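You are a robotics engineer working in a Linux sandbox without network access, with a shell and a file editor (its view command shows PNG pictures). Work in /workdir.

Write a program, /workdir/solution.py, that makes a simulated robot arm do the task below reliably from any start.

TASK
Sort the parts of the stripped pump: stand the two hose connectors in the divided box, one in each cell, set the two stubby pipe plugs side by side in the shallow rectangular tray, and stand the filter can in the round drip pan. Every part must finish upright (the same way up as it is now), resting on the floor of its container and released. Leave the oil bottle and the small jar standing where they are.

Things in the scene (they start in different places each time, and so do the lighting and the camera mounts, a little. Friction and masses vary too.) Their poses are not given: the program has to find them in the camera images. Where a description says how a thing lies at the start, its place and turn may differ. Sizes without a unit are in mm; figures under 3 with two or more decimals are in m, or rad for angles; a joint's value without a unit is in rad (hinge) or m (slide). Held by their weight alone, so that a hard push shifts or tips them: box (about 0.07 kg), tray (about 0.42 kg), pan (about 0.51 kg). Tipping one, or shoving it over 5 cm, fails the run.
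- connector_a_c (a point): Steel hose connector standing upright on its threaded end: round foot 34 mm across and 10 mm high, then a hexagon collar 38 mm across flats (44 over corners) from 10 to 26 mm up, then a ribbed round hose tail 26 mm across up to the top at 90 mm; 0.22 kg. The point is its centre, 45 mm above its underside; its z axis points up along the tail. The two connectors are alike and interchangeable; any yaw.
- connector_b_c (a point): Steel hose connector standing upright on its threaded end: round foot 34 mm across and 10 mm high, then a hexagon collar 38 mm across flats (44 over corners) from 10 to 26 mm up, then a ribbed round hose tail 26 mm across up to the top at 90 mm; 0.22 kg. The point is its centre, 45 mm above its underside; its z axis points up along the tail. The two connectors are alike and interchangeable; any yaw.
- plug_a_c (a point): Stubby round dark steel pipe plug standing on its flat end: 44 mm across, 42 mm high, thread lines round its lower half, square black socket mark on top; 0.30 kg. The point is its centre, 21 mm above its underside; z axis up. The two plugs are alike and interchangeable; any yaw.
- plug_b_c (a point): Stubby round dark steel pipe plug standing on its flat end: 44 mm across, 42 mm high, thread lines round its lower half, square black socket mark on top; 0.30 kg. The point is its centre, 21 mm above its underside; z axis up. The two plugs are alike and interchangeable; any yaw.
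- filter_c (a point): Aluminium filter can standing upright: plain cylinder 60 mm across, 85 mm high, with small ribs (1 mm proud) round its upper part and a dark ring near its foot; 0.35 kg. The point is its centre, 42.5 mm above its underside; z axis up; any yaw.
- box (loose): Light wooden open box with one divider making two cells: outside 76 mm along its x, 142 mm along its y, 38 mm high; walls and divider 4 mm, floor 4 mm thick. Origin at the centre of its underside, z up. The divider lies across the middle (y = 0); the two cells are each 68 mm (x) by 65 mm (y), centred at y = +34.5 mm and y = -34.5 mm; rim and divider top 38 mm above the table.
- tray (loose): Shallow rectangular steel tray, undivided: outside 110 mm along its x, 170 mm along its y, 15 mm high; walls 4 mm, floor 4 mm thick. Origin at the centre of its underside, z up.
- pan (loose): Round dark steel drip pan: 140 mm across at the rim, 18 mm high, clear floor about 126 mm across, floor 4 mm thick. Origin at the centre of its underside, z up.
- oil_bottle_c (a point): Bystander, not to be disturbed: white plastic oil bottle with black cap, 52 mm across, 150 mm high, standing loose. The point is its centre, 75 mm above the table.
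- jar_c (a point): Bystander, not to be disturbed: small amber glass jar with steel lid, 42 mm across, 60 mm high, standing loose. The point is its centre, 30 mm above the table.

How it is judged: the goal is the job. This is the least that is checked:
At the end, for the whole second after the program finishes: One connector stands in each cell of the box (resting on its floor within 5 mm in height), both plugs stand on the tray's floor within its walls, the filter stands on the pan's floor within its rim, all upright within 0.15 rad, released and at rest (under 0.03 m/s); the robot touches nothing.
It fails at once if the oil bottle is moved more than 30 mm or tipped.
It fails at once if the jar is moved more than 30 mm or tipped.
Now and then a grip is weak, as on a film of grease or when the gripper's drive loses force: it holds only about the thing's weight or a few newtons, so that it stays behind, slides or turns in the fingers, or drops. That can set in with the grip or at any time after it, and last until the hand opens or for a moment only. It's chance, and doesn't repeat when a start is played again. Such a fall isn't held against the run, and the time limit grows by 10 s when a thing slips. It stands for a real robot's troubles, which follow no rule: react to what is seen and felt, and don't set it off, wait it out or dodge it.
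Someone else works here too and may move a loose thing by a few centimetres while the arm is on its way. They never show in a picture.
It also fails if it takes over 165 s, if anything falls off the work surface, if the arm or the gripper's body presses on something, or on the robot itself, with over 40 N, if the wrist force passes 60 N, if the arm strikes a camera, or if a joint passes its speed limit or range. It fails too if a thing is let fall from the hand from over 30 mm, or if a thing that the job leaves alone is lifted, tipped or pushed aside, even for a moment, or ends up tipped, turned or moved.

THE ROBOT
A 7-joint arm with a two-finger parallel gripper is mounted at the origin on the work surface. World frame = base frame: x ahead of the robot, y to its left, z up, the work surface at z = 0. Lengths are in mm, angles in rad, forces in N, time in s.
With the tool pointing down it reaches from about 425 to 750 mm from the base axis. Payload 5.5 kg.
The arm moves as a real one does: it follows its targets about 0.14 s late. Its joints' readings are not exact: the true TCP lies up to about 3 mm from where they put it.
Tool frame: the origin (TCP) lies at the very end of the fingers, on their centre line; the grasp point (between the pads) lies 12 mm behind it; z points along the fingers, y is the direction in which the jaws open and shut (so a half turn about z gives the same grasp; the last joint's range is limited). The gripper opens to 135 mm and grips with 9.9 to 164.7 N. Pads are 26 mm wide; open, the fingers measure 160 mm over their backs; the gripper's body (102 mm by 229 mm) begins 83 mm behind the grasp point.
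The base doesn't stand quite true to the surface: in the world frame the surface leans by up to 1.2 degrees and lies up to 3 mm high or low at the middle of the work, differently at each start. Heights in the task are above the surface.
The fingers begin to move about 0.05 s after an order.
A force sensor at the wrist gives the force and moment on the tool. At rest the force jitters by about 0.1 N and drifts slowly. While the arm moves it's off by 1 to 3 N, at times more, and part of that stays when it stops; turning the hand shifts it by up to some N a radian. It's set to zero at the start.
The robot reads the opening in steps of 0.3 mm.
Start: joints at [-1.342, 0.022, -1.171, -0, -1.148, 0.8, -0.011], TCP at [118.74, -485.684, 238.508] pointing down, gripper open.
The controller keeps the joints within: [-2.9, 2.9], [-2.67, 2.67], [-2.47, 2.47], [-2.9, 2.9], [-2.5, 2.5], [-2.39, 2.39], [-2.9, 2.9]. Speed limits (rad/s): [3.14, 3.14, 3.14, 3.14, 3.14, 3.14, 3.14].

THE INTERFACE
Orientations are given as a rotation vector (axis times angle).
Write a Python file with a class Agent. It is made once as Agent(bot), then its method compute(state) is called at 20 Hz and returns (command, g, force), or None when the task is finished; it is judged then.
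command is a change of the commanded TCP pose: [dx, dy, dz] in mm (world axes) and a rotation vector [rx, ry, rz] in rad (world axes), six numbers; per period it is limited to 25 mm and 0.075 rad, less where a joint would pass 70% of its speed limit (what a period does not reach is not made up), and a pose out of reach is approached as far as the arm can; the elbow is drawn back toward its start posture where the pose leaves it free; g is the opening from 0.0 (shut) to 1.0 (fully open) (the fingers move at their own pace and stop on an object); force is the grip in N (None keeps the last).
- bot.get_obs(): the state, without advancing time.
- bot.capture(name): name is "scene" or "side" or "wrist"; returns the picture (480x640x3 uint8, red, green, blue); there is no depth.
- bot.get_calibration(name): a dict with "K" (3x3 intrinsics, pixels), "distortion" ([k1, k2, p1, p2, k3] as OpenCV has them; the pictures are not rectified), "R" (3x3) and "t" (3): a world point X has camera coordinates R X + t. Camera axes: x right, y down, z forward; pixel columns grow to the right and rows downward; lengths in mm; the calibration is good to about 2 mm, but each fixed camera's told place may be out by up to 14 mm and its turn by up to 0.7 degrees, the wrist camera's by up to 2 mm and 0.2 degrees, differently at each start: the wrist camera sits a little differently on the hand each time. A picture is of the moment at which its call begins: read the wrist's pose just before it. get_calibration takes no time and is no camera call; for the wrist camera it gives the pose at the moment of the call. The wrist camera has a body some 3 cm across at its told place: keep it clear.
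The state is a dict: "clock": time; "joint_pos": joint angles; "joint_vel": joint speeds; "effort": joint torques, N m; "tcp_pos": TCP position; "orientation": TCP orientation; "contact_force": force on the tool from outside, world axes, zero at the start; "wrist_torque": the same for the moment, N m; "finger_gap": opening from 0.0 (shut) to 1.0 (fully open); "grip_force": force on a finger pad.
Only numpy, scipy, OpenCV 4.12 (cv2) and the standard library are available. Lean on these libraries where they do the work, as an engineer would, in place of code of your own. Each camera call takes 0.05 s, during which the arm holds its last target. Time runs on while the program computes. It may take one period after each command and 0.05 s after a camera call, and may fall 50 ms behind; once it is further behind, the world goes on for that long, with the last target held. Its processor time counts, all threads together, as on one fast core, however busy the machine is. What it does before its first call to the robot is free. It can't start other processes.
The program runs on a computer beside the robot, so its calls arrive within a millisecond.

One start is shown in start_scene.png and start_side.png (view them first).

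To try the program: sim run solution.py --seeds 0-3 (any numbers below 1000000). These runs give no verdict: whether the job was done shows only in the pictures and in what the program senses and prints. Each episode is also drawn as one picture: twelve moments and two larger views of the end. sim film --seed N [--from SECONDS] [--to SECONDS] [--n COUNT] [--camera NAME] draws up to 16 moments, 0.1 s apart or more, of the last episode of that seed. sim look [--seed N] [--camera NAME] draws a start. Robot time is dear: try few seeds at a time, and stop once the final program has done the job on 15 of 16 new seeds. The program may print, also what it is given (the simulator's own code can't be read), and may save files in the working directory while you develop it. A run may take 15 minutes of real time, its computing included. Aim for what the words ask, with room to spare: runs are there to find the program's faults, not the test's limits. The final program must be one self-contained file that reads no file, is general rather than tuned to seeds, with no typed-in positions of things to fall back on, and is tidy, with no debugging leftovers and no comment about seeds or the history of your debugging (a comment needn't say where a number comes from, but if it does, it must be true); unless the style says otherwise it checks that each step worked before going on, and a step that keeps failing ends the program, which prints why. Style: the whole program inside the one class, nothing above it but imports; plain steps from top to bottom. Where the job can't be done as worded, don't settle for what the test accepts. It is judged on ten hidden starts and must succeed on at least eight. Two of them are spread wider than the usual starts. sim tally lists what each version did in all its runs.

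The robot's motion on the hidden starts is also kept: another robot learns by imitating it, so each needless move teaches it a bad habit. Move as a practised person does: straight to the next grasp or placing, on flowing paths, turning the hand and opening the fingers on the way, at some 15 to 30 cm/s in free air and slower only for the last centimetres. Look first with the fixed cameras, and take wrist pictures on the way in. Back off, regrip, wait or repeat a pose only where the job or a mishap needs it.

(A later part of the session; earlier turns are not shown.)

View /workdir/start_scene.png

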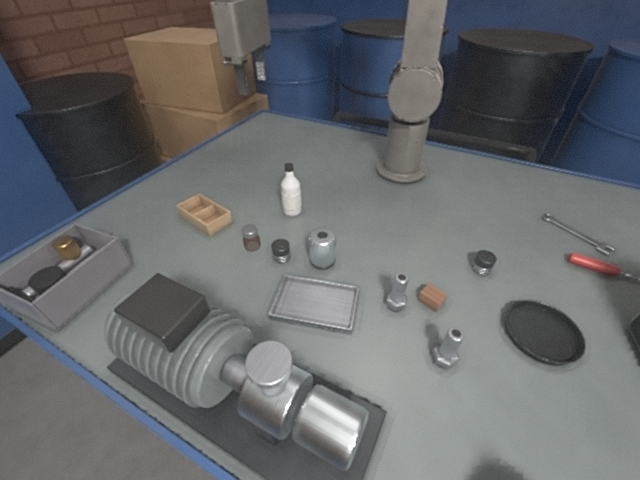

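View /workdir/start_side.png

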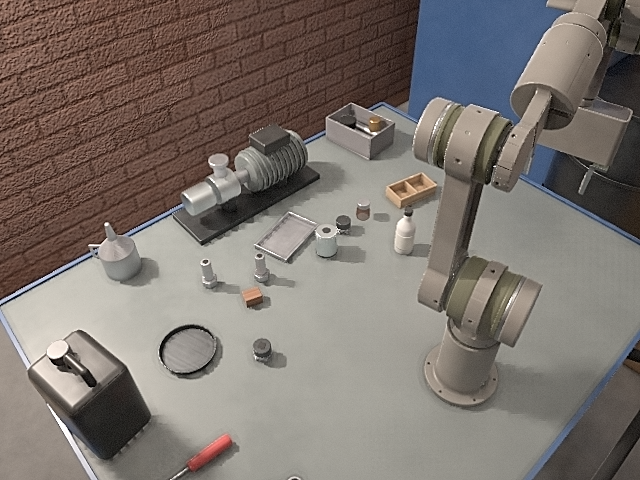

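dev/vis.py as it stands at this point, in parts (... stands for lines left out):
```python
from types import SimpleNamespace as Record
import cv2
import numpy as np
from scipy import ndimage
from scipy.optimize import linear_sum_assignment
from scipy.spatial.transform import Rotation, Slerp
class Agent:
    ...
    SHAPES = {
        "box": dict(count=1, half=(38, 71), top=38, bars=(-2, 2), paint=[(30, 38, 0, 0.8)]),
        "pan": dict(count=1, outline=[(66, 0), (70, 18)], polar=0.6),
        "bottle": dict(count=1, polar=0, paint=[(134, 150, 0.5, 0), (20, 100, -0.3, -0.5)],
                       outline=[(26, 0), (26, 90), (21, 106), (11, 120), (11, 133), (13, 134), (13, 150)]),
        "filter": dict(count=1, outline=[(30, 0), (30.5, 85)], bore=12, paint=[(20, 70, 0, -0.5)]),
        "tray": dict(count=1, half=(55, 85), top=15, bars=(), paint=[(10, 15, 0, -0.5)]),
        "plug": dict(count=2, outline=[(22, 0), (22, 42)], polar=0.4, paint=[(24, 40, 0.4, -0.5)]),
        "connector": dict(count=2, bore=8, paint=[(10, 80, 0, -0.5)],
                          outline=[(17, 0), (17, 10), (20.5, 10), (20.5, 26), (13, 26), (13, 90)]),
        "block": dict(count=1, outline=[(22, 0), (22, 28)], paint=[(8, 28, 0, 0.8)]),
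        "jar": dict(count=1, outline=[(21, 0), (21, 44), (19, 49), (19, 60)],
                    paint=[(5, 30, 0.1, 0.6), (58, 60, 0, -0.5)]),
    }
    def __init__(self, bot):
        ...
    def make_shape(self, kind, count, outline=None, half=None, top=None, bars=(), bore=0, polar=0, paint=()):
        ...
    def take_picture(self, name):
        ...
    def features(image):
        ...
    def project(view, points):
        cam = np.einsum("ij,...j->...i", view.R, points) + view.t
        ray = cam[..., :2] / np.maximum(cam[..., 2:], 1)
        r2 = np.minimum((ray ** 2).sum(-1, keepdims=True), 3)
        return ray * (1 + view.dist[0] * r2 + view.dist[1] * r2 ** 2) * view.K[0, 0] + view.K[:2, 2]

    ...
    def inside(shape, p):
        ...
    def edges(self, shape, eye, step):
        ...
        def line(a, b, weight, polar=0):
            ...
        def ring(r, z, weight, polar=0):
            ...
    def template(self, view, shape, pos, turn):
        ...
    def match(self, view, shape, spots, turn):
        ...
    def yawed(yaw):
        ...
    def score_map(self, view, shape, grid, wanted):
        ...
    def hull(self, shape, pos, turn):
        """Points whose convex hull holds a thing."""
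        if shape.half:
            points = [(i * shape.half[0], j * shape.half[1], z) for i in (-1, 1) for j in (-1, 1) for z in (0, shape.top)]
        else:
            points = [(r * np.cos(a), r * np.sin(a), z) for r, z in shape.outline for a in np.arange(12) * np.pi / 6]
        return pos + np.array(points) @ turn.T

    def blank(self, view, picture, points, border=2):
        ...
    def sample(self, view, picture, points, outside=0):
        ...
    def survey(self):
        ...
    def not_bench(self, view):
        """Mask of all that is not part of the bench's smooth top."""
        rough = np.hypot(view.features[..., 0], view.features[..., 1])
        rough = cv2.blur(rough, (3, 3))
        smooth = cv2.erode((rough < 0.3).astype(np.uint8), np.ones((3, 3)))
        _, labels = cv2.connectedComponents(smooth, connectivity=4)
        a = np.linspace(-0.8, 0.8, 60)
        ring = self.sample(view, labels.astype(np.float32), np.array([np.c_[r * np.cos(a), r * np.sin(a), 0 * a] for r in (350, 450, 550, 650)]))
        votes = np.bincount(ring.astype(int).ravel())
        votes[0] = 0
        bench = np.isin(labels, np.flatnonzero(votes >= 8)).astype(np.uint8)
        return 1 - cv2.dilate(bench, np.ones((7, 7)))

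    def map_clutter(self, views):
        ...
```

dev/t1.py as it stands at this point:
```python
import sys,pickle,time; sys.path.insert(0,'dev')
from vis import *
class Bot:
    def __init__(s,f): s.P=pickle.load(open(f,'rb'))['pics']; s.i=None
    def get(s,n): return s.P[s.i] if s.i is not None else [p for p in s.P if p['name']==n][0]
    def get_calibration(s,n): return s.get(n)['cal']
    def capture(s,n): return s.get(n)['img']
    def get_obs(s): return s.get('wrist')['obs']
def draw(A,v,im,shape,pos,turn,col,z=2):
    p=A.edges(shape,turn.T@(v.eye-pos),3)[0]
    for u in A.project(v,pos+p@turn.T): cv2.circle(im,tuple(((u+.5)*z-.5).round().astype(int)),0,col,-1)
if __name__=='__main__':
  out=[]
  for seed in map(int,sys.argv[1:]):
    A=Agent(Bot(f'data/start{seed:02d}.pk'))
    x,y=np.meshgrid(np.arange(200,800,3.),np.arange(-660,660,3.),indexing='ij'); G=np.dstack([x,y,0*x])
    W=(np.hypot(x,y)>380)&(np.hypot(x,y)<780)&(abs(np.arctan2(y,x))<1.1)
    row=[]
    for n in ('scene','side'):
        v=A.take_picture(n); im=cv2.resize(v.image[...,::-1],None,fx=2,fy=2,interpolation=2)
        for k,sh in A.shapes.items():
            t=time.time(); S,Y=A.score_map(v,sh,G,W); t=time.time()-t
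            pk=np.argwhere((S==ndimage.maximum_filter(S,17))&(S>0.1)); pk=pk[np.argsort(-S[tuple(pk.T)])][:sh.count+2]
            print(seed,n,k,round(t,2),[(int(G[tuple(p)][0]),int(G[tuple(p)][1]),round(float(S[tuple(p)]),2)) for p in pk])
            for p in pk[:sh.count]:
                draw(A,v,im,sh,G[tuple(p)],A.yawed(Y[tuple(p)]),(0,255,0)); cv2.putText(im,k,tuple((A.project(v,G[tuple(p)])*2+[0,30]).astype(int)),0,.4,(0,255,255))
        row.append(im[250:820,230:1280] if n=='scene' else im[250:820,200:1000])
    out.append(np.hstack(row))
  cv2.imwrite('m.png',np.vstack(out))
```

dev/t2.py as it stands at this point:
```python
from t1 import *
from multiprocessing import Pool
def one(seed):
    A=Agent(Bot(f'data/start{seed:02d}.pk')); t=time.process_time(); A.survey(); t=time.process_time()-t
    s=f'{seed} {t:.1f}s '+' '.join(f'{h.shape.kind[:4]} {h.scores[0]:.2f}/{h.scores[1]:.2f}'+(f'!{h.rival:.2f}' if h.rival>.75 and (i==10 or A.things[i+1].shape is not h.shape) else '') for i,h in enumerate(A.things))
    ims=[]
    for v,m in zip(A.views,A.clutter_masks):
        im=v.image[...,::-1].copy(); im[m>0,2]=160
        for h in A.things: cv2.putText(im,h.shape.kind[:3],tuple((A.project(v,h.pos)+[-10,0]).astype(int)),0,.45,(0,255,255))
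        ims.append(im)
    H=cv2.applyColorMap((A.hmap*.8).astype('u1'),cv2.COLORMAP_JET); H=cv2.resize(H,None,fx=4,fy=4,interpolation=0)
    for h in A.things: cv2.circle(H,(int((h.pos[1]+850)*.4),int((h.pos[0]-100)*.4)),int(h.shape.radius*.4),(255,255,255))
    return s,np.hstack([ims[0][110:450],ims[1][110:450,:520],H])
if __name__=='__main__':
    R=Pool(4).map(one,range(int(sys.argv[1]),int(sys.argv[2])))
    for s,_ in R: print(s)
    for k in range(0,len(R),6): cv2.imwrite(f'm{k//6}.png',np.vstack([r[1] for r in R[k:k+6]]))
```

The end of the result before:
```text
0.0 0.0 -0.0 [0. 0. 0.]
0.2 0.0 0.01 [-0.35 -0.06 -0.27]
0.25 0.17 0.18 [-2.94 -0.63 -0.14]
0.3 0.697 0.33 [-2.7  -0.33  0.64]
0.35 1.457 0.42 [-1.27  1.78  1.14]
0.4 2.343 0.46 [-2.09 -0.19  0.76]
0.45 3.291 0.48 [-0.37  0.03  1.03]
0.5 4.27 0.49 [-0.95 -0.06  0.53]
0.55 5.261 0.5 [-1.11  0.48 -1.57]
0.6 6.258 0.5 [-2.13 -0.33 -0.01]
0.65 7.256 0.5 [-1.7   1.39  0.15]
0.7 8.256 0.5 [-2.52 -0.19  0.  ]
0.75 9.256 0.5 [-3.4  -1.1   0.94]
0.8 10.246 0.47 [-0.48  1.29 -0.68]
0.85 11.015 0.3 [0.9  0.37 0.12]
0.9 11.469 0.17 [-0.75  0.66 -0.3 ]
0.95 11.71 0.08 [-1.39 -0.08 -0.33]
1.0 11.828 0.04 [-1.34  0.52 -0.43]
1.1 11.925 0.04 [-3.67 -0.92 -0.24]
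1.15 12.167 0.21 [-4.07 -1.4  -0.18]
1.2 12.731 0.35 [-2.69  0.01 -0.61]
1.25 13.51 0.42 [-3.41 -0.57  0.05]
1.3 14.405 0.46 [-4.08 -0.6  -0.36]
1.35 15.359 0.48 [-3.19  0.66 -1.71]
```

```bash
cd /workdir; cat > solution.py <<'E'
"""Sorts the parts of a stripped pump into the box, the tray and the pan."""
from collections import deque
from itertools import permutations
from types import SimpleNamespace as Record

import cv2
import numpy as np
from scipy import ndimage
from scipy.spatial.transform import Rotation


class Agent:
    """Lengths are in mm. The job is the generator do_job, which yields one command a period."""

    # The things to find, the most distinctive first. Round ones have an outline of (radius, height)
    # from foot to top, oblong ones half sizes and a top. bore: radius of the dark hole in the top;
    # dark_rim: weight for a top edge that is darker inside; paint: (from height, to height, weight
    # for darkness, weight for wood colour); usual: the match score of a clear view.
    SHAPES = {
        "box": dict(half=(38, 71), top=38, bars=(-2, 2), paint=[(30, 38, 0, 0.8)], usual=1.3),
        "pan": dict(outline=[(66, 0), (70, 18)], dark_rim=0.6, usual=1.15),
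        "plug": dict(outline=[(22, 0), (22, 42)], dark_rim=0.4, paint=[(24, 40, 0.4, -0.7)], count=2, usual=1.15),
        "filter": dict(outline=[(30, 0), (30, 85)], bore=11.5, paint=[(20, 70, 0, -0.5)], usual=0.9),
        "bottle": dict(outline=[(26, 0), (26, 92), (22, 106), (11, 121), (11, 133), (12.5, 134), (12.5, 150)],
                       paint=[(134, 150, 0.4, 0), (20, 100, -0.3, -0.5)], usual=1.0),
        "tray": dict(half=(55, 85), top=15, paint=[(10, 15, 0, -0.5)], usual=0.7),
        "block": dict(outline=[(22, 0), (22, 28)], paint=[(8, 28, 0, 1.0)], usual=1.2),
        "jar": dict(outline=[(21, 0), (21, 44), (19, 49), (19, 60)],
                    paint=[(5, 30, 0.1, 0.8), (58, 60, 0, -0.8)], usual=0.9),
        "connector": dict(outline=[(17, 0), (17, 10), (20.5, 10), (20.5, 26), (12.5, 26), (12.5, 90)],
                          bore=7.5, paint=[(10, 80, 0, -0.5)], count=2, usual=1.0),
    }
    # For each part: its container, its places along the container's y axis, the width gripped
    # and the height of the fingertips above its underside.
    JOBS = {
        "connector": Record(home="box", places=(-34.5, 34.5), width=26, grip_height=56),
        "plug": Record(home="tray", places=(-34, 34), width=44, grip_height=17),
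        "filter": Record(home="pan", places=(0,), width=60, grip_height=52),
    }
    PERIOD = 0.05
    FULL_GAP = 135
    FLOOR = 4                  # thickness of the containers' floors
    PLAY = 26                  # how much wider than the part the fingers open
    GRIP = 35                  # N
    SPEED, CLIMB, ACCEL = 250, 200, 800
    TURN_SPEED, TURN_ACCEL = 1.0, 4.0
    MARGIN = 25                # kept from other things on the way
    TRIES = 4

    def __init__(self, bot):
        cv2.setNumThreads(1)
        self.bot = bot
        self.shapes = {kind: self.make_shape(kind, **spec) for kind, spec in self.SHAPES.items()}
        self.things = []
        self.plane = np.zeros(3)           # bench height = plane @ (1, x - 550, y)
        self.held = None
        self.gap = self.FULL_GAP
        self.script = self.do_job()

    def compute(self, state):
        self.state = state
        try:
            return next(self.script, None)
        except RuntimeError as why:
            print(f"Stopped at {state['clock']:.1f} s: {why}")
            return None

    # ------------------------------------------------------------------ the job

    def do_job(self):
        self.survey()
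        self.start_motion()
        while (step := self.plan_next()) is not None:
            part, place = step
            part.tries += 1
            if part.tries > self.TRIES:
                raise RuntimeError(f"the {part.shape.kind} could not be put away in {self.TRIES} tries")
            trouble = yield from self.pick(part)
            if not trouble:
                trouble = yield from self.put(part, place)
            if trouble:
                print(f"{self.state['clock']:.1f} s: {part.shape.kind}: {trouble}")
                yield from self.recover(part)
        yield from self.halt()
        print(f"All five parts are put away after {self.state['clock']:.1f} s.")

    def plan_next(self):
        """The first (part, place) of the order with the shortest way, or None when all are done."""
        parts = [t for t in self.things if t.shape.kind in self.JOBS]
        best = (np.inf, None)
        for order in permutations([part for part in parts if part.place is None]):
            taken = [(part.shape.kind, part.place) for part in parts]
            at, way, steps = self.pose[:2], 0, []
            for part in order:
                kind = part.shape.kind
                place = max((p for p in self.JOBS[kind].places if (kind, p) not in taken),
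                            key=lambda p: np.linalg.norm(self.spot(kind, p)[:2] - part.pos[:2]))
                spot = self.spot(kind, place)[:2]
                way += np.linalg.norm(part.pos[:2] - at) + np.linalg.norm(spot - part.pos[:2])
                at = spot
                taken.append((kind, place))
                steps.append((part, place))
            if steps and way < best[0]:
                best = (way, steps[0])
        return best[1]

    def home_of(self, kind):
        return next(t for t in self.things if t.shape.kind == self.JOBS[kind].home)

    def spot(self, kind, place):
        home = self.home_of(kind)
        return home.pos + home.turn @ (0, place, self.FLOOR)

    def pick(self, part):
        """Go to a standing part and grip it. Returns what went wrong, if anything."""
        job = self.JOBS[part.shape.kind]
        self.gap = job.width + self.PLAY
        trouble = yield from self.travel(lambda: part.pos + (0, 0, job.grip_height), part)
        if trouble:
            return trouble
        yield from self.close_fingers()
        if abs(self.finger_gap() - job.width) > 5:
            return f"the fingers closed to {self.finger_gap():.0f} mm, not on it"
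        tcp = self.state["tcp_pos"]
        self.held = Record(part=part, width=self.finger_gap(), hang=tcp[2] - part.pos[2], slid=0.0)
        return None

    def put(self, part, place):
        """Carry the held part to its place, set it down and let go. Returns what went wrong, if anything."""
        kind, held = part.shape.kind, self.held
        trouble = yield from self.travel(lambda: self.spot(kind, place) + (0, 0, held.hang + held.slid + 5),
                                         self.home_of(kind), end_speed=25)
        if not trouble:
            trouble = yield from self.lower_until_touch()
        if trouble:
            return trouble
        part.pos, part.lift = np.r_[self.state["tcp_pos"][:2], self.spot(kind, place)[2]], self.FLOOR
        part.rays = []
        yield from self.open_fingers(held.width + self.PLAY)
        yield from self.rise(part.pos[2] + part.shape.top + 15)
        if not self.track(self.take_picture("wrist"), part):
            return "it does not stand where it was set down"
        if not self.is_home(part, place):
            return "it stands beside its place"
        part.place = place
        return None

    def is_home(self, part, place):
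        return np.linalg.norm(part.pos[:2] - self.spot(part.shape.kind, place)[:2]) < 14

    def recover(self, part):
        """Let go, get clear and find the part again."""
        yield from self.halt()
        yield from self.open_fingers(self.JOBS[part.shape.kind].width + self.PLAY)
        yield from self.rise(self.pose[2] + 60)
        yield from self.halt()
        if not self.track(self.take_picture("wrist"), part):
            raise RuntimeError(f"the {part.shape.kind} is not to be seen")

    # ------------------------------------------------------------------ moving

    def start_motion(self):
        """The pose is (x, y, z, yaw, tilt): the hand points down, tilted about the jaws' axis."""
        self.state = self.bot.get_obs()
        frame = Rotation.from_rotvec(self.state["orientation"])
        yaw = np.arctan2(*frame.as_matrix()[1::-1, 0])
        self.pose = np.r_[self.state["tcp_pos"], yaw, 0.0]
        self.velocity = np.zeros(5)
        self.sent = Record(pos=self.pose[:3].copy(), frame=frame)
        self.wrist_zero = yaw - self.state["joint_pos"][0] + self.state["joint_pos"][6]
        self.clock = self.state["clock"] - self.PERIOD
        self.expected = self.pose[:3].copy()
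        self.trail = deque([(self.clock, self.pose[:3].copy())], maxlen=12)
        self.forces = deque([self.state["contact_force"]], maxlen=10)
        self.last_look, self.view, self.unchecked = -np.inf, None, []

    @staticmethod
    def hand_frame(yaw, tilt):
        return Rotation.from_euler("ZYX", [yaw, tilt, np.pi])

    def step(self, wish, lead=0.0):
        """One period toward a wished velocity, within the acceleration limits."""
        now = self.bot.get_obs()["clock"]
        dt, self.clock = np.clip(now - self.clock, self.PERIOD, 2 * self.PERIOD), now
        change = np.asarray(wish, float) - self.velocity
        for axes, limit in ((np.s_[:2], self.ACCEL), (np.s_[2:3], self.ACCEL), (np.s_[3:], self.TURN_ACCEL)):
            self.velocity[axes] += change[axes] * min(1, 1.3 * limit * dt / max(np.linalg.norm(change[axes]), 1e-9))
        self.pose += self.velocity * dt
        aim = self.pose + self.velocity * lead
        move = aim[:3] - self.sent.pos
        move *= min(1, 24.9 / max(np.linalg.norm(move), 1e-9))
        turn = (self.hand_frame(*aim[3:]) * self.sent.frame.inv()).as_rotvec()
        turn *= min(1, 0.074 / max(np.linalg.norm(turn), 1e-9))
        self.sent = Record(pos=self.sent.pos + move, frame=Rotation.from_rotvec(turn) * self.sent.frame)
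        yield np.r_[move, turn], self.gap / self.FULL_GAP, self.GRIP
        self.forces.append(self.state["contact_force"])

    def halt(self):
        while self.velocity.any():
            yield from self.step(np.zeros(5))

    @staticmethod
    def braking_speed(distance, accel, end_speed=0.0):
        """The speed from which a distance suffices for a soft stop."""
        soft = 0.11 * accel
        return np.sqrt(2 * accel * abs(distance) + (soft + end_speed) ** 2) - soft

    def push(self):
        """Change of the wrist force against its level of a moment ago."""
        return self.forces[-1] - np.median(list(self.forces)[:6], axis=0)

    def rise(self, height):
        while self.state["tcp_pos"][2] < height - 10:
            yield from self.step([0, 0, min(self.CLIMB, self.braking_speed(max(height + 25 - self.pose[2], 0), self.ACCEL)), 0, 0])

    def travel(self, goal_of, target, end_speed=0.0):
        """Flow to a goal that wrist pictures of the target keep correcting, over whatever is in the way."""
        began, yaw, look_next = self.clock, self.choose_yaw(goal_of(), target, self.pose[3]), False
        waiting = 0
        while True:
            if self.held and self.finger_gap() < self.held.width - 4:
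                return "it slipped out of the fingers"
            if np.linalg.norm(self.push()) > 15:
                return "the hand met something on the way"
            if self.clock - began > 15:
                return "the hand did not get there"
            if look_next:
                self.look(target)
                yaw = self.choose_yaw(goal_of(), target, yaw)
            elif self.unchecked:
                self.track(self.view, self.unchecked.pop())
            goal = np.r_[goal_of(), yaw, 0.0]
            rest = goal - self.pose
            distance, turn = np.linalg.norm(rest[:2]), np.linalg.norm(rest[3:])
            if distance < 1 and turn < 0.02 and rest[2] > -0.7:
                return None

            # Heights needed along the rest of the way; the last piece only opens once the hand is over the goal.
            way = self.way_to(goal)
            share = np.linspace(0, 1, len(way))
            off = max(distance + 100 * turn, np.linalg.norm(goal[:2] - self.state["tcp_pos"][:2]) - 3)
            needed = np.minimum(self.needed_heights(way), goal[2] + 12 * np.maximum(off * (1 - share) - 3, 0))
            hover = target.pos[2] + target.shape.top + 15 + (self.held.hang + self.held.slid if self.held else 0)
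            height = max(needed.max(), min(self.pose[2] + 60, hover + min(0.5 * off - 10, 40)) if off > 20 else goal[2],
                         min(self.pose[2], hover + 0.5 * off - 10) if off > 20 else goal[2])
            confirmed = target.seen_at > began and target.seen_from < 60
            if not confirmed:
                height = max(height, hover + 10)
                waiting += off < 5
                if waiting > 25:
                    return f"the {target.shape.kind} is not where it was"

            # Go forward no faster than the climb, the turn and the brakes allow.
            rate = min(min(self.SPEED, self.braking_speed(distance, self.ACCEL)) / max(distance, 1e-6),
                       min(self.TURN_SPEED, self.braking_speed(turn, self.TURN_ACCEL)) / max(turn, 1e-6))
            short = needed - self.pose[2]
            if (short > 3).any():
                rate = min(rate, (share[short > 3] / (short[short > 3] / self.CLIMB + 0.1)).min())
            wish = (way[1] - way[0]) / share[1] * rate
            if height > self.pose[2]:
                wish[2] = min(self.CLIMB, self.braking_speed(height + 5 - self.pose[2], self.ACCEL))
            else:
                wish[2] = -min(self.CLIMB, self.braking_speed(self.pose[2] - height, 0.6 * self.ACCEL,
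                                                              end_speed if height == goal[2] else 0))
            look_next = self.clock - self.last_look > 0.25 and (self.pose[2] > hover - 10 or not confirmed) and self.worth_a_look(target)
            yield from self.step(wish, lead=self.PERIOD / 2 * look_next)

    def way_to(self, goal):
        """Poses on the straight way to the goal, bowed outward where it would pass too near the base."""
        share = np.linspace(0, 1, 25)[:, None]
        way = self.pose + share * (goal - self.pose)
        radius = np.linalg.norm(way[:, :2], axis=1, keepdims=True)
        inner = min(440, radius[0, 0], radius[-1, 0])
        bulge = np.max((inner - radius[1:-1]) / (4 * share * (1 - share))[1:-1], initial=0)
        way[:, :2] *= 1 + bulge * 4 * share * (1 - share) / radius
        return way

    def lower_until_touch(self):
        start = self.pose[2]
        while self.push()[2] < 5:
            if self.finger_gap() < self.held.width - 4:
                return "it slipped out of the fingers"
            if self.pose[2] < start - 22:
                return "no floor was felt under it"
            yield from self.step([0, 0, -25, 0, 0])
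        self.velocity[:] = 0
        self.pose[2] = self.state["tcp_pos"][2]
        return None

    def finger_gap(self):
        return self.state["finger_gap"] * self.FULL_GAP

    def close_fingers(self):
        self.gap, before = 0, np.inf
        for _ in range(40):
            yield from self.step(np.zeros(5))
            if abs(before - self.finger_gap()) < 0.4 and (self.state["grip_force"] > 5 or self.finger_gap() < 2):
                return
            before = self.finger_gap()

    def open_fingers(self, gap):
        self.gap, self.held = gap, None
        for _ in range(40):
            yield from self.step(np.zeros(5))
            if self.finger_gap() > gap - self.PLAY / 2:
                return

    # ------------------------------------------------------------------ keeping clear

    def obstacles(self, leave_out=None):
        """All that stands on the bench, as upright cylinders (x, y, radius, top)."""
        rows = [self.clutter]
        for thing in self.things:
            if thing is not leave_out and not (self.held and thing is self.held.part):
                discs = thing.shape.discs
                doubt = 0 if thing.seen_at > 0 else 8
                rows.append(np.c_[thing.pos[:2] + discs[:, :2] @ thing.turn[:2, :2].T, discs[:, 2] + doubt, discs[:, 3] + thing.pos[2]])
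        return np.vstack(rows)

    def hand_boxes(self, gap):
        """The hand and its load as boxes (x from, x to, half width in y, underside above the TCP)."""
        boxes = [(-14, 14, gap / 2 + 14, 0), (-24, 24, gap / 2 + 45, 65), (-51, 51, 115, 95), (50, 115, 30, 165)]
        if self.held:
            r = self.held.part.shape.radius
            boxes.append((-r, r, r, -self.held.hang - self.held.slid))
        return np.array(boxes, float)

    def gaps(self, poses, obstacles, gap):
        """For every pose, obstacle and box of the hand: the sideways gap, and the TCP height that clears it."""
        boxes = self.hand_boxes(gap)
        obstacles = obstacles[np.linalg.norm(obstacles[:, None, :2] - poses[::4, :2], axis=2).min(1) < 260]
        dx, dy = (obstacles[:, :2] - poses[:, None, :2]).transpose(2, 0, 1)
        c, s = np.cos(poses[:, 3:4]), np.sin(poses[:, 3:4])
        u, v = (dx * c + dy * s)[..., None], np.abs(dy * c - dx * s)[..., None]
        du = np.maximum(np.maximum(boxes[:, 0] - u, u - boxes[:, 1]), 0)
        aside = np.hypot(du, np.maximum(v - boxes[:, 2], 0)) - obstacles[:, 2:3]
        return aside, obstacles[:, 3:] - boxes[:, 3]

    def needed_heights(self, way):
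        aside, clear = self.gaps(way, self.obstacles(), max(self.gap, self.finger_gap()))
        return (clear + self.MARGIN - 4 * np.maximum(aside - 0.7 * self.MARGIN, 0)).max((1, 2), initial=-np.inf)

    def choose_yaw(self, goal, target, present):
        """The hand's turn at the goal that leaves most room, at the cost of least turning."""
        middle = self.wrist_zero + np.arctan2(goal[1], goal[0])
        yaws = present + np.arange(-60, 61) * 0.08
        yaws = yaws[np.abs(yaws - middle) < 2.4]
        poses = np.c_[np.tile(goal, (len(yaws), 1)), yaws]
        aside, clear = self.gaps(poses, self.obstacles(target), self.held.width + self.PLAY if self.held else self.gap)
        room = np.maximum(aside, 2 * (goal[2] - clear)).min((1, 2), initial=100)
        self.room = room
        cost = 0.01 * np.maximum(30 - room, 0) ** 2 + np.abs(yaws - present) + 0.25 * (yaws - middle) ** 2
        return yaws[cost.argmin()]

    # ------------------------------------------------------------------ finding things with the fixed cameras

    def survey(self):
        """Find every thing, and the workshop's other gear, in the two fixed cameras' pictures."""
        views = [self.take_picture(name) for name in ("scene", "side")]
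        x, y = np.meshgrid(np.arange(160, 790, 3.0), np.arange(-690, 690, 3.0), indexing="ij")
        grid = np.dstack([x, y, 0 * x])
        free = (np.hypot(x, y) > 380) & (np.hypot(x, y) < 780) & (np.abs(np.arctan2(y, x)) < 1.1)
        for view in views:
            view.gear = self.not_bench(view)
            view.ground = self.project(view, grid + (0, 0, 15)).astype(np.float32)
            arm = self.arm_mask(view)
            view.features[arm > 0] = 0
            view.hidden = cv2.remap(cv2.dilate(arm, np.ones((15, 15))), view.ground, None, cv2.INTER_NEAREST, borderValue=1)
        for shape in self.shapes.values():
            for _ in range(shape.count):
                maps = [self.score_map(view, shape, grid, free) for view in views]
                # The cameras disagree by a few centimetres, so each backs the other's peaks from nearby.
                backing = [np.maximum(ndimage.maximum_filter(score, 23), 0.45 * shape.usual * view.hidden)
                           for view, (score, _) in zip(views, maps)]
                total = np.array([maps[i][0] + 0.9 * np.minimum(backing[1 - i], maps[i][0]) for i in (0, 1)])
                lead, i, j = np.unravel_index(total.argmax(), total.shape)
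                if total.max() < 0.7 * shape.usual:
                    raise RuntimeError(f"the fixed cameras show no {shape.kind}")
                window = np.abs(grid - grid[i, j]).max(-1) < 38
                spots = [grid.reshape(-1, 3)[(score * window).argmax()] for score, _ in maps]
                scores = np.array([(score * window).max() for score, _ in maps])
                trusted = scores > 0.65 * scores.max()
                pos = np.mean(np.array(spots)[trusted], axis=0)
                thing = Record(shape=shape, pos=pos, turn=self.yawed(maps[lead][1][i, j]), lift=0, rays=[],
                               seen_at=-1, seen_from=np.inf, place=None, tries=0, scores=scores)
                self.things.append(thing)
                for view, spot, good in zip(views, spots, trusted):
                    mask = self.outline_mask(view, self.hull(shape, spot if good else pos, thing.turn))
                    view.gear[cv2.dilate(mask, np.ones((11, 11))) > 0] = 0
                    if good:
                        view.features[mask > 0, 4 if shape.radius > 50 else 0:] = 0
                free &= np.hypot(x - pos[0], y - pos[1]) > (min(shape.half) if shape.half else shape.radius) + 20
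                thing.rival = (total * free).max() / total.max()
        self.views = views
        self.map_clutter(views)

    def score_map(self, view, shape, grid, free):
        """The shape's best match score and yaw at every free place of the grid that is not bare bench."""
        busy = view.features[..., 5] / 2 if shape.kind == "box" else np.hypot(view.features[..., 0], view.features[..., 1])
        busy = cv2.remap(cv2.blur(busy, (3, 3)), view.ground, None, cv2.INTER_NEAREST)
        wanted = free & (cv2.blur(busy, (int(shape.radius * 0.7),) * 2) > 0.12)
        best, yaws = np.zeros(free.shape), np.zeros(free.shape)
        tile, stride, turns = (80, 2, np.arange(20) * np.pi / 20) if shape.half else (40, 1, np.zeros(1))
        for i in range(0, grid.shape[0], tile):
            for j in range(0, grid.shape[1], tile):
                part = np.s_[i:i + tile:stride, j:j + tile:stride]
                here = wanted[part]
                if here.any():
                    scores = np.array([self.match(view, shape, grid[part][here], self.yawed(yaw)) for yaw in turns])
                    best[part][here], yaws[part][here] = scores.max(0), turns[scores.argmax(0)]
        return best, yaws

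    def not_bench(self, view):
        """Mask of all that is not part of the bench's smooth top."""
        rough = cv2.blur(np.hypot(view.features[..., 0], view.features[..., 1]), (3, 3))
        smooth = cv2.erode((rough < 0.3).astype(np.uint8), np.ones((3, 3)))
        labels = cv2.connectedComponents(smooth, connectivity=4)[1].astype(np.float32)
        a = np.linspace(-0.8, 0.8, 60)
        reach = np.array([np.c_[r * np.cos(a), r * np.sin(a), 0 * a] for r in (450, 520, 590, 660)])
        votes = np.bincount(self.sample(view, labels, reach).astype(int).ravel())
        bench = np.isin(labels, 1 + np.flatnonzero(votes[1:] >= 12)).astype(np.uint8)
        return 1 - cv2.dilate(bench, np.ones((7, 7)))

    def arm_mask(self, view):
        """The broad patches that are not bench and lie over the base, where the upper arm stands."""
        column = [(135 * np.cos(a), 135 * np.sin(a), z) for a in np.arange(12) * np.pi / 6 for z in (0, 750)]
        return cv2.morphologyEx(view.gear, cv2.MORPH_OPEN, np.ones((17, 17))) & self.outline_mask(view, np.array(column))

    def map_clutter(self, views):
        """The gear round the work: upright columns that hide the bench in both pictures."""
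        x, y = np.meshgrid(np.arange(150, 900, 15.0), np.arange(-795, 800, 15.0), indexing="ij")
        masks = [cv2.morphologyEx(view.gear, cv2.MORPH_OPEN, np.ones((11, 11))) for view in views]
        solid, top = (np.hypot(x, y) > 620) & (np.hypot(x, y) < 920), np.zeros(x.shape)
        for z in range(10, 280, 20):
            for view, mask in zip(views, masks):
                solid &= self.sample(view, mask, np.dstack([x, y, 0 * x + z]), outside=1) > 0
            top[solid] = z + 20
        slope = top > ndimage.minimum_filter(top, 3)
        self.clutter = np.c_[x[slope], y[slope], np.full(slope.sum(), 10), top[slope]]
        self.hmap = top

    # ------------------------------------------------------------------ following things with the wrist camera

    def wrist_view(self):
        """Where the wrist camera is now, and which of its pixels the hand and its load leave free."""
        view = self.camera("wrist")
        state = self.bot.get_obs()
        view.tcp, view.frame = state["tcp_pos"], Rotation.from_rotvec(state["orientation"]).as_matrix()
        view.time = state["clock"]
        half = state["finger_gap"] * self.FULL_GAP / 2
        covered = np.zeros((240, 320), np.uint8)
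        covered[208:] = 1
        for side in (-1, 1):
            finger = [(x, side * (half + y), z) for x in (-16, 16) for y, z in ((-2, 3), (15, 3), (-2, -90), (22, -90))]
            covered |= self.outline_mask(view, view.tcp + np.array(finger) @ view.frame.T)
        view.fingers = covered.copy()
        if self.held:
            foot = view.tcp - (0, 0, self.held.hang + self.held.slid)
            covered |= cv2.dilate(self.outline_mask(view, self.hull(self.held.part.shape, foot, np.eye(3))), np.ones((9, 9)))
        view.free = 1 - covered
        return view

    def share_in_sight(self, view, thing, pos):
        points, rows = self.template(view, thing.shape, pos, thing.turn)
        weights = np.abs(rows).sum(1)
        return weights @ self.sample(view, view.free, (pos + points)[None])[0] / weights.sum()

    def in_sight(self, view, thing):
        if np.linalg.norm(thing.pos[:2] - view.tcp[:2]) > 400 or (self.held and thing is self.held.part):
            return False
        return self.share_in_sight(view, thing, thing.pos) > (0.4 if thing.shape.radius > 50 else 0.65)

    def worth_a_look(self, target):
        view = self.wrist_view()
        near = np.linalg.norm(target.pos[:2] - view.tcp[:2])
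        if near < 40 or self.in_sight(view, target):
            return True
        return self.clock - self.last_look > 0.5 and any(self.in_sight(view, t) for t in self.things if t.seen_at < 0)

    def look(self, target):
        """Take a wrist picture: the target is measured at once, the rest in the periods that follow."""
        self.view = self.take_picture("wrist")
        self.last_look = self.view.time
        if self.held:
            self.check_load(self.view)
        self.track(self.view, target)
        others = [t for t in self.things if t is not target and t.place is None and self.in_sight(self.view, t)]
        self.unchecked = sorted(others, key=lambda t: -t.seen_at)

    def check_load(self, view):
        """Measure how far the held part has slid down in the fingers."""
        held = self.held
        slides, across = (a.ravel() for a in np.meshgrid(np.arange(-6, 40.0), np.arange(-3, 4.0)))
        spots = view.tcp + across[:, None] * view.frame[:, 0] - (held.hang + slides)[:, None] * (0, 0, 1)
        view.features, masked = view.unmasked, view.features
        scores = self.match(view, held.part.shape, spots, np.eye(3)) - 0.01 * across ** 2
        view.features = masked
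        self.load_note = (scores.max(), slides[scores.argmax()], across[scores.argmax()])
        if scores.max() > 0.45 and slides[scores.argmax()] > 6:
            held.slid = slides[scores.argmax()]

    def track(self, view, thing, reach=60):
        """Look for a thing round its last place in a wrist picture. True if it was found."""
        shape = thing.shape
        offsets = np.arange(-reach, reach + 1, 4.0 if shape.half else 2.5)
        spots = thing.pos + np.array([(x, y, 0) for x in offsets for y in offsets if np.hypot(x, y) <= reach])
        for other in self.things:
            if other is not thing and (other.shape.radius > 50) == (shape.radius > 50) and not (self.held and other is self.held.part):
                spots = spots[np.linalg.norm(spots[:, :2] - other.pos[:2], axis=1) > 30]
        if not len(spots):
            return False
        pos, turn, score = self.best_fit(view, shape, spots, thing.turn, (-0.2, -0.1, 0, 0.1, 0.2))
        fine = np.array([(x, y, 0) for x in np.arange(-4, 4.1, 0.8) for y in np.arange(-4, 4.1, 0.8)])
        pos, turn, score = self.best_fit(view, shape, pos + fine, turn, (-0.05, -0.025, 0, 0.025, 0.05), blend=0.02)
        share = self.share_in_sight(view, thing, pos)
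        moved = np.linalg.norm(pos[:2] - thing.pos[:2])
        self.track_note = (score / shape.usual, share, moved, pos, turn)
        if share < (0.35 if shape.radius > 50 else 0.55) or score < shape.usual * share * (0.6 if moved < 8 else 0.7):
            return False
        if moved > 12 or thing.seen_at < 0:
            thing.rays = []
        anchor = pos + (0, 0, 0.85 * shape.top)
        slope = (view.eye - anchor)[:2] / (view.eye - anchor)[2]
        thing.rays.append((pos[:2] - slope * (pos[2] - thing.lift), slope))
        thing.pos, thing.turn = pos, turn
        thing.seen_at, thing.seen_from = view.time, np.linalg.norm(pos[:2] - view.tcp[:2])
        self.fit_bench()
        return True

    def best_fit(self, view, shape, spots, turn, yaws, blend=1e-4):
        yaws = np.array(yaws if shape.half else [0.0])
        scores = np.array([self.match(view, shape, spots, self.yawed(yaw) @ turn) for yaw in yaws])
        weights = np.exp((scores - scores.max()) / blend, dtype=float)
        weights /= weights.sum()
        return weights.sum(0) @ spots, self.yawed(weights.sum(1) @ yaws) @ turn, scores.max()

    def bench_height(self, xy):
        return self.plane @ (1, xy[0] - 550, xy[1])

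    def fit_bench(self):
        """Fit the bench's plane to where the sight lines to each thing cross, and stand the things on it."""
        rows, heights = list(np.diag([1 / 3, 1 / 0.012, 1 / 0.012])), [0, 0, 0]
        for thing in self.things:
            if len(thing.rays) > 1:
                feet, slopes = (a - a.mean(0) for a in np.array(thing.rays).transpose(1, 0, 2))
                spread = (slopes ** 2).sum() + 1e-9
                sigma = np.sqrt(1.0 / spread + 2.0 ** 2)
                thing.height_note = (-(feet * slopes).sum() / spread, sigma)
                rows.append(np.array([1, thing.pos[0] - 550, thing.pos[1]]) / sigma)
                heights.append(-(feet * slopes).sum() / spread / sigma)
        self.plane = np.linalg.lstsq(np.array(rows), np.array(heights), rcond=None)[0]
        for thing in self.things:
            height = self.bench_height(thing.pos)
            xy = thing.rays[-1][0] + thing.rays[-1][1] * height if thing.rays else thing.pos[:2]
            thing.pos = np.r_[xy, height + thing.lift]

    # ------------------------------------------------------------------ pictures and shape matching

    def camera(self, name):
        cal = self.bot.get_calibration(name)
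        R, t, K = (np.asarray(cal[key], float) for key in "RtK")
        return Record(R=R, t=t, K=K, k=np.asarray(cal["distortion"], float), eye=-R.T @ t,
                      scale=0.5 if name == "wrist" else 1.0)

    def take_picture(self, name):
        view = self.wrist_view() if name == "wrist" else self.camera(name)
        view.image = np.asarray(self.bot.capture(name))
        view.features = self.features(cv2.resize(view.image, None, fx=view.scale, fy=view.scale, interpolation=cv2.INTER_AREA))
        if name == "wrist":
            view.unmasked = view.features
            view.features = view.features * view.free[..., None]
        return view

    @staticmethod
    def features(image):
        """Per pixel: edge direction as a doubled angle (2), signed gradient (2), darkness and wood colour."""
        def mean(picture):
            return cv2.transform(picture, np.full((1, 3), 1 / 3))

        log = np.log(cv2.GaussianBlur(image.astype(np.float32), (0, 0), 0.9) + 15)
        gx, gy = cv2.Sobel(log, -1, 1, 0, scale=1 / 8), cv2.Sobel(log, -1, 0, 1, scale=1 / 8)
        xx, yy, xy = mean(gx * gx), mean(gy * gy), mean(gx * gy)
        weak, strong = xx + yy + 0.03 ** 2, np.sqrt(xx + yy + 0.08 ** 2)
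        bench = cv2.medianBlur(cv2.resize(image, None, fx=0.2, fy=0.2, interpolation=cv2.INTER_AREA), 31)
        dark = np.clip(mean(np.log(cv2.resize(bench, image.shape[1::-1]) + np.float32(15)) - log) / 0.6, -1, 1)
        redness = log[..., 0] - log[..., 2]
        warm = np.clip((redness - np.median(redness[::8, ::8]) - 0.08) / 0.4, 0, 1)
        return cv2.merge([(xx - yy) / weak, 2 * xy / weak, mean(gx) / strong, mean(gy) / strong, dark, warm])

    @staticmethod
    def project(view, points):
        """World points to pixels of the view's feature picture."""
        cam = np.einsum("ij,...j->...i", view.R, points) + view.t
        ray = cam[..., :2] / np.maximum(cam[..., 2:], 1)
        r2 = np.minimum((ray ** 2).sum(-1, keepdims=True), 3)
        pixels = ray * (1 + view.k[0] * r2 + view.k[1] * r2 ** 2) * view.K[0, 0] + view.K[:2, 2]
        return (pixels + 0.5) * view.scale - 0.5

    def sample(self, view, picture, points, outside=0):
        return cv2.remap(picture, self.project(view, points).astype(np.float32), None, cv2.INTER_NEAREST, borderValue=outside)

    def outline_mask(self, view, points):
        mask = np.zeros((int(480 * view.scale), int(640 * view.scale)), np.uint8)
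        pixels = self.project(view, points).clip(-5000, 5000).round().astype(np.int32)
        return cv2.fillConvexPoly(mask, cv2.convexHull(pixels), 1)

    @staticmethod
    def yawed(yaw):
        c, s = np.cos(yaw), np.sin(yaw)
        return np.array([[c, -s, 0], [s, c, 0], [0, 0, 1]])

    @staticmethod
    def make_shape(kind, usual, count=1, outline=None, half=None, top=None, bars=(), bore=0, dark_rim=0, paint=()):
        """A shape record; its discs (x, y, radius, top) are the room it takes up."""
        if half:
            radius = np.hypot(*half)
            discs = [(x * (half[0] - 12), y * (half[1] - 12), 15, top) for x in np.linspace(-1, 1, 4) for y in np.linspace(-1, 1, 7)]
        else:
            outline = np.array(outline, float)
            radius, top = outline[:, 0].max(), outline[-1, 1]
            discs = [(0, 0, max(r0, r1) + (8 if kind == "block" else 1), z) for (r0, _), (r1, z) in zip(outline, outline[1:])]
        return Record(kind=kind, usual=usual, count=count, outline=outline, half=half, top=top, bars=bars, bore=bore,
                      dark_rim=dark_rim, paint=paint, radius=radius, discs=np.array(discs))

    @staticmethod
    def hull(shape, pos, turn):
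        """Points whose convex hull holds a thing."""
        if shape.half:
            points = [(i * shape.half[0], j * shape.half[1], z) for i in (-1, 1) for j in (-1, 1) for z in (0, shape.top)]
        else:
            points = [(r * np.cos(a), r * np.sin(a), z) for r, z in shape.outline for a in np.arange(12) * np.pi / 6]
        return pos + np.array(points) @ turn.T

    @staticmethod
    def inside(shape, points):
        level = (points[..., 2] > 0) & (points[..., 2] < shape.top)
        if shape.half:
            return level & (np.abs(points[..., :2]) < np.subtract(shape.half, 0.3)).all(-1)
        radius = np.interp(points[..., 2], shape.outline[:, 1], shape.outline[:, 0])
        return level & (np.hypot(points[..., 0], points[..., 1]) < radius - 0.3)

    def edges(self, shape, eye, spacing):
        """The shape's edges in sight of the eye, in its own frame: points, tangents, weights, dark-inside weights."""
        pieces = []

        def line(a, b, weight):
            a, b = np.array(a, float), np.array(b, float)
            length = np.linalg.norm(b - a)
            n = max(1, round(length / spacing))
            pieces.append(np.hstack([a + (np.arange(n)[:, None] + 0.5) / n * (b - a), np.tile([*(b - a) / length, weight, 0], (n, 1))]))

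        def ring(r, z, weight, dark_inside=0):
            a = np.linspace(0, 2 * np.pi, max(10, round(2 * np.pi * r / spacing)), endpoint=False)
            pieces.append(np.transpose(np.broadcast_arrays(r * np.cos(a), r * np.sin(a), z, -np.sin(a), np.cos(a), 0, weight, dark_inside)))

        if shape.half:
            for inset, z, weight in ((0, shape.top, 1), (4, shape.top, 1), (0, 0, 0.6)):
                corners = np.array([(1, 1), (-1, 1), (-1, -1), (1, -1)]) * np.subtract(shape.half, inset)
                for i in range(4):
                    line((*corners[i - 1], z), (*corners[i], z), weight)
            for y in shape.bars:
                line((4 - shape.half[0], y, shape.top), (shape.half[0] - 4, y, shape.top), 1)
        else:
            ring(*shape.outline[-1], 1, shape.dark_rim)
            ring(*shape.outline[0], 0.7)
            if shape.bore:
                ring(shape.bore, shape.top, 1, 1.5)
            for (r0, z0), (r1, z1) in zip(shape.outline, shape.outline[1:]):
                graze = (r0 + (r1 - r0) / max(z1 - z0, 1) * (eye[2] - z0)) / max(np.hypot(*eye[:2]), 1)
                if z1 - z0 > 2 and abs(graze) < 0.9:
                    for a in np.arctan2(eye[1], eye[0]) + np.array([-1, 1]) * np.arccos(graze):
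                        line((r0 * np.cos(a), r0 * np.sin(a), z0), (r1 * np.cos(a), r1 * np.sin(a), z1), 1)
        edge = np.vstack(pieces)
        sight = (eye - edge[:, :3]) / np.linalg.norm(eye - edge[:, :3], axis=1, keepdims=True)
        edge[:, 6] *= np.sqrt(1 - (edge[:, 3:6] * sight).sum(1) ** 2)
        edge = edge[~self.inside(shape, edge[:, :3] + np.array([2, 5, 10, 20, 35, 50, 70])[:, None, None] * sight).any(0)]
        return edge[:, :3], edge[:, 3:6], edge[:, 6], edge[:, 7]

    def template(self, view, shape, pos, turn):
        """Offsets from pos at which to read the picture's features, and the weights they count with."""
        eye = turn.T @ (view.eye - pos)
        points, tangents, weights, dark_inside = self.edges(shape, eye, 16 if shape.radius > 50 else 8)
        points = points @ turn.T
        along = self.project(view, pos + points + tangents @ turn.T) - self.project(view, pos + points)
        a = np.arctan2(along[:, 1], along[:, 0]) + np.pi / 2
        rows = np.c_[np.cos(2 * a), np.sin(2 * a), dark_inside * np.cos(a), dark_inside * np.sin(a), 0 * a, 0 * a]
        rows *= weights[:, None] / weights.sum()
        for low, high, dark, warm in shape.paint:
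            z = np.linspace(low, high, 9)
            if shape.half:
                xy = np.array([(i, j) for i in (-0.75, 0, 0.75) for j in (-0.85, 0, 0.85)]) * shape.half
            else:
                a = np.arctan2(eye[1], eye[0]) + np.tile([-0.7, 0, 0.7], 3)
                xy = 0.85 * np.interp(z, shape.outline[:, 1], shape.outline[:, 0])[:, None] * np.c_[np.cos(a), np.sin(a)]
            points = np.vstack([points, np.c_[xy, z] @ turn.T])
            rows = np.vstack([rows, np.tile([0, 0, 0, 0, dark / 9, warm / 9], (9, 1))])
        return points, rows.astype(np.float32)

    def match(self, view, shape, spots, turn):
        """How well the shape fits the picture at each of some neighbouring spots."""
        middle = spots.mean(0)
        points, rows = self.template(view, shape, middle, turn)
        # The template's pattern of pixels is taken to change linearly from spot to spot.
        probes = middle + np.vstack([np.zeros(3), np.eye(3)])
        patterns = (self.project(view, probes[:, None] + points) - self.project(view, probes)[:, None]).astype(np.float32)
        shifts = np.einsum("sk,kp->sp", (spots - middle).astype(np.float32), (patterns[1:] - patterns[0]).reshape(3, -1))
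        pixels = shifts.reshape(len(spots), -1, 2) + patterns[0] + self.project(view, spots)[:, None].astype(np.float32)
        found = cv2.remap(view.features, pixels, None, cv2.INTER_NEAREST)
        return np.einsum("sp,p->s", found.reshape(len(spots), -1), rows.ravel())
E
sed -i "s/^from vis import \*/sys.path.insert(0,'.')\nfrom solution import */; s/((u+.5)\*z-.5)/((u+.5)*z\/v.scale-.5)/" dev/t1.py
sed -i "s/for v,m in zip(A.views,A.clutter_masks):/for v in A.views:/; s/im\[m>0,2\]=160/im[v.gear>0,2]=160; im[A.arm_mask(v)>0,0]=200/; s/fx=4,fy=4/dsize=(640,340)/; s/cv2.resize(H,None,/cv2.resize(H,/; s/(h.pos\[1\]+850)\*.4),int((h.pos\[0\]-100)\*.4)/(h.pos[1]+800)*.4),int((h.pos[0]-150)*.453)/" dev/t2.py
python3 dev/t2.py 0 40
```

```text
0 1.6s box 1.11/1.09 pan 1.18/1.08 plug 1.18/1.29 plug 1.13/1.30 filt 0.67/0.84 bott 0.81/1.18 tray 0.78/0.64 bloc 1.10/1.31 jar 0.79/0.98 conn 0.94/0.82 conn 0.80/0.92
1 1.6s box 1.45/1.17 pan 1.20/1.35 plug 1.19/1.32 plug 1.12/1.27 filt 1.03/0.91 bott 0.80/1.15 tray 0.54/0.35 bloc 1.32/0.93!0.95 jar 0.96/1.23 conn 0.95/0.97 conn 1.04/0.85
2 1.8s box 1.10/1.13 pan 1.32/1.23 plug 1.20/1.22 plug 1.24/1.17 filt 0.76/0.74 bott 0.93/0.89 tray 0.65/0.65 bloc 1.39/1.57 jar 0.93/0.78 conn 0.88/0.89 conn 0.81/0.92
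3 1.7s box 1.26/1.26 pan 1.26/0.64 plug 1.26/1.24 plug 1.12/1.24 filt 0.81/0.86 bott 1.16/0.98 tray 0.72/0.69 bloc 1.33/1.22 jar 0.86/0.64!0.79 conn 0.99/0.98 conn 0.82/0.92
4 1.8s box 1.26/1.03 pan 1.05/1.29 plug 1.09/1.24 plug 1.22/0.31!0.82 filt 1.03/0.95 bott 0.90/1.01 tray 0.70/0.53 bloc 0.95/1.06!0.79 jar 1.07/1.04 conn 0.92/1.04 conn 0.93/1.00
5 1.8s box 1.22/1.15 pan 0.90/1.08 plug 1.22/1.27 plug 1.16/1.31 filt 0.71/1.00 bott 0.65/1.19 tray 0.78/0.69 bloc 1.29/1.23 jar 0.76/0.76 conn 1.00/0.92 conn 0.94/0.93
6 1.7s box 1.27/1.13 pan 1.03/1.32 plug 1.06/1.30 plug 1.03/1.28 filt 1.07/0.82 bott 0.48/1.12 tray 0.80/0.65 bloc 1.11/1.37!0.78 jar 0.91/1.05 conn 0.81/1.01 conn 0.84/0.92
7 1.6s box 1.03/1.34 pan 1.12/1.22 plug 1.32/1.29 plug 1.25/1.23 filt 0.61/1.08 bott 0.81/0.89 tray 0.62/0.76 bloc 1.11/1.24 jar 0.88/0.65 conn 0.77/0.77 conn 0.94/0.01
8 1.7s box 1.17/1.22 pan 1.12/0.99 plug 1.14/1.27 plug 1.14/1.22 filt 1.04/0.97 bott 0.64/0.98 tray 0.60/0.67 bloc 0.97/1.00!0.97 jar 1.05/0.95 conn 0.96/0.90 conn 0.71/0.96
9 1.7s box 1.36/1.16 pan 1.23/1.22 plug 1.25/1.21 plug 1.15/1.21 filt 0.76/0.86 bott 1.04/1.17 tray 0.72/0.42 bloc 1.19/1.19!0.78 jar 0.94/0.84 conn 0.91/0.87 conn 0.82/0.82
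10 1.7s box 1.35/1.07 pan 1.08/0.61 plug 1.16/1.20 plug 1.02/1.26 filt 1.02/0.75 bott 0.77/0.99 tray 0.72/0.60 bloc 0.97/0.88!0.84 jar 0.85/0.93 conn 1.06/0.98 conn 0.88/0.58
11 1.7s box 1.41/1.10 pan 1.20/0.90 plug 1.18/1.12 plug 1.08/1.10 filt 1.04/0.78 bott 0.83/0.74 tray 0.68/0.60 bloc 1.49/1.15 jar 1.16/0.71 conn 0.66/0.79 conn 0.62/0.68
12 1.6s box 1.03/1.08 pan 1.06/0.99 plug 1.19/1.11 plug 1.14/1.09 filt 0.65/0.98 bott 0.39/0.82!0.80 tray 0.58/0.65 bloc 1.37/1.34 jar 1.03/1.06 conn 0.82/0.90 conn 0.82/0.86
13 1.6s box 1.48/1.24 pan 1.26/1.35 plug 1.18/1.30 plug 1.19/1.05 filt 0.87/0.97 bott 0.93/0.75 tray 0.55/0.25!0.78 bloc 1.17/1.15 jar 0.79/0.36 conn 0.89/0.96 conn 0.93/0.84
14 1.6s box 1.18/0.79 pan 1.27/1.06 plug 1.19/1.18 plug 1.14/1.19 filt 0.81/1.04 bott 1.04/0.82 tray 0.56/0.79 bloc 0.95/1.12 jar 0.78/0.94 conn 0.96/1.03 conn 0.89/0.79
15 1.6s box 1.32/1.30 pan 1.32/1.00 plug 1.16/1.23 plug 1.12/1.19 filt 0.75/1.05 bott 0.84/0.81 tray 0.61/0.00!0.76 bloc 1.34/1.33 jar 0.89/0.98 conn 0.77/0.98 conn 0.75/0.94
16 1.6s box 1.41/1.31 pan 1.29/1.23 plug 1.25/1.22 plug 1.05/1.24 filt 0.86/0.10 bott 0.76/0.72 tray 0.67/0.73 bloc 1.38/0.26!0.94 jar 0.88/0.85 conn 0.86/0.97 conn 0.92/0.41
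17 1.6s box 1.34/1.21 pan 1.30/1.24 plug 1.25/1.33 plug 1.26/1.31 filt 0.87/0.77 bott 0.84/1.12 tray 0.67/0.67 bloc 1.17/1.27 jar 0.81/0.96 conn 1.03/0.96 conn 0.79/1.05
18 1.7s box 1.06/1.03 pan 1.13/1.32 plug 1.20/1.28 plug 1.02/1.19 filt 0.99/0.84 bott 0.84/0.86 tray 0.66/0.58 bloc 0.90/1.22 jar 0.94/0.86 conn 1.00/0.99 conn 0.85/0.90
19 1.5s box 1.42/1.17 pan 1.07/1.12 plug 1.23/1.27 plug 1.24/1.23 filt 0.74/1.01 bott 0.93/0.52 tray 0.67/0.72 bloc 0.57/0.90!0.97 jar 0.31/0.41!0.98 conn 0.98/0.84 conn 0.86/0.93
20 1.7s box 1.34/0.00 pan 1.22/1.19 plug 1.13/1.23 plug 1.04/1.22 filt 0.74/0.98 bott 0.94/0.90 tray 0.63/0.69 bloc 1.19/1.09!0.99 jar 1.20/0.57!0.83 conn 1.23/0.89 conn 1.00/0.89
21 1.6s box 1.21/0.00 pan 1.37/1.27 plug 1.29/1.25 plug 1.19/0.86!0.77 filt 0.88/1.02 bott 1.13/0.66 tray 0.66/0.70 bloc 1.20/0.99!0.92 jar 0.97/0.49 conn 1.02/0.93 conn 0.90/0.91
22 1.5s box 1.14/0.00 pan 1.31/1.23 plug 1.21/1.15 plug 1.24/0.98 filt 0.89/0.93 bott 1.10/0.87 tray 0.53/0.60 bloc 1.09/0.92 jar 0.78/0.73 conn 0.89/0.89 conn 0.77/0.85
23 1.5s box 1.03/1.28 pan 1.25/1.04 plug 1.18/1.18 plug 1.11/1.22 filt 0.81/1.07 bott 0.49/0.83 tray 0.55/0.80 bloc 0.85/0.96!0.78 jar 0.98/1.08 conn 0.92/0.99 conn 0.58/0.90
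24 1.5s box 1.37/1.34 pan 1.23/0.57 plug 1.21/1.20 plug 1.21/1.18 filt 0.87/0.72 bott 1.05/1.11 tray 0.65/0.55 bloc 0.87/1.37!0.84 jar 0.87/0.98 conn 0.81/0.95 conn 0.88/0.85
25 1.8s box 1.26/1.30 pan 1.21/0.73 plug 1.18/1.03 plug 1.23/0.70 filt 0.78/0.89 bott 0.97/0.84 tray 0.69/0.79 bloc 1.30/0.66 jar 0.75/0.90 conn 0.94/0.96 conn 0.93/0.63
26 1.8s box 1.27/1.08 pan 1.20/1.30 plug 1.15/1.33 plug 1.15/1.26 filt 0.87/0.84 bott 0.94/1.06 tray 0.81/0.74 bloc 1.15/1.44!0.87 jar 1.04/1.18 conn 0.97/0.93 conn 0.85/0.84
27 1.7s box 1.24/1.26 pan 1.27/1.19 plug 1.22/1.23 plug 1.12/0.78 filt 0.92/0.98 bott 0.31/0.47!0.94 tray 0.57/0.69 bloc 1.28/0.98!0.75 jar 0.82/1.11 conn 0.84/0.94 conn 0.91/0.57
28 1.6s box 1.20/1.21 pan 1.23/1.28 plug 1.20/1.20 plug 1.11/1.17 filt 0.68/0.97 bott 1.04/0.97 tray 0.61/0.70 bloc 1.15/1.44 jar 0.99/1.18 conn 0.76/0.71 conn 0.65/0.65
29 1.7s box 1.36/1.25 pan 1.16/0.90 plug 1.16/1.04 plug 1.02/1.07 filt 0.93/0.83 bott 1.03/0.92 tray 0.64/0.33 bloc 1.23/1.11!0.75 jar 0.96/0.79 conn 0.84/0.83 conn 0.70/0.92
30 1.7s box 1.49/1.27 pan 1.19/0.86 plug 1.22/1.28 plug 1.11/1.18 filt 0.96/1.00 bott 0.92/0.82 tray 0.62/0.63 bloc 1.39/1.39 jar 0.88/1.07 conn 0.96/0.89 conn 0.86/0.89
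31 1.7s box 0.00/1.05 pan 1.18/0.81 plug 1.21/1.21 plug 1.14/1.23 filt 0.99/0.68 bott 0.90/0.89 tray 0.67/0.65 bloc 0.72/1.08!0.92 jar 1.01/1.24 conn 0.85/0.81 conn 0.63/0.81
32 1.7s box 1.24/1.09 pan 1.34/1.06 plug 1.19/1.24 plug 1.18/1.19 filt 0.92/0.87 bott 0.95/0.58 tray 0.69/0.67 bloc 1.17/1.06 jar 1.07/0.91 conn 0.73/1.01 conn 0.80/0.42
33 1.6s box 1.23/1.13 pan 1.21/1.23 plug 1.22/1.27 plug 1.23/1.26 filt 0.87/0.82 bott 0.82/1.02 tray 0.74/0.63 bloc 1.13/0.65!0.79 jar 1.02/0.94 conn 0.87/0.86 conn 0.85/0.77
34 1.7s box 1.22/0.00!0.78 pan 1.24/0.86 plug 1.20/0.98 plug 1.03/0.94 filt 0.94/1.03 bott 1.04/0.50 tray 0.61/0.77 bloc 1.16/0.91 jar 0.78/0.93 conn 0.87/0.91 conn 0.93/0.64
35 1.7s box 1.32/1.13 pan 1.18/1.19 plug 1.28/1.29 plug 1.23/1.27 filt 1.02/1.01 bott 0.65/0.82 tray 0.72/0.66 bloc 1.33/1.42 jar 1.19/1.17 conn 0.96/1.04 conn 0.93/0.99
36 1.7s box 1.26/1.15 pan 1.30/0.98 plug 1.27/1.08 plug 1.24/1.00 filt 0.70/1.04 bott 1.16/0.86 tray 0.67/0.74 bloc 0.94/1.14!0.76 jar 1.07/1.02 conn 0.92/0.19 conn 0.58/0.79
37 1.7s box 1.15/1.19 pan 1.19/1.14 plug 1.20/1.24 plug 1.15/1.24 filt 0.85/0.91 bott 0.89/1.15 tray 0.68/0.55 bloc 0.79/1.20 jar 0.93/0.92 conn 0.86/1.01 conn 0.90/0.59
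38 1.7s box 1.40/1.23 pan 1.22/0.65 plug 1.15/1.11 plug 1.14/1.05 filt 0.85/0.93 bott 0.97/0.93 tray 0.60/0.76 bloc 1.40/1.54 jar 0.58/1.06!0.81 conn 0.87/0.92 conn 0.85/0.65
39 1.6s box 1.14/1.17 pan 1.28/0.95 plug 1.14/1.20 plug 1.08/1.24 filt 0.87/1.04 bott 0.88/0.44 tray 0.72/0.83 bloc 0.96/0.83 jar 0.77/1.00 conn 0.85/0.97 conn 0.81/0.84
```

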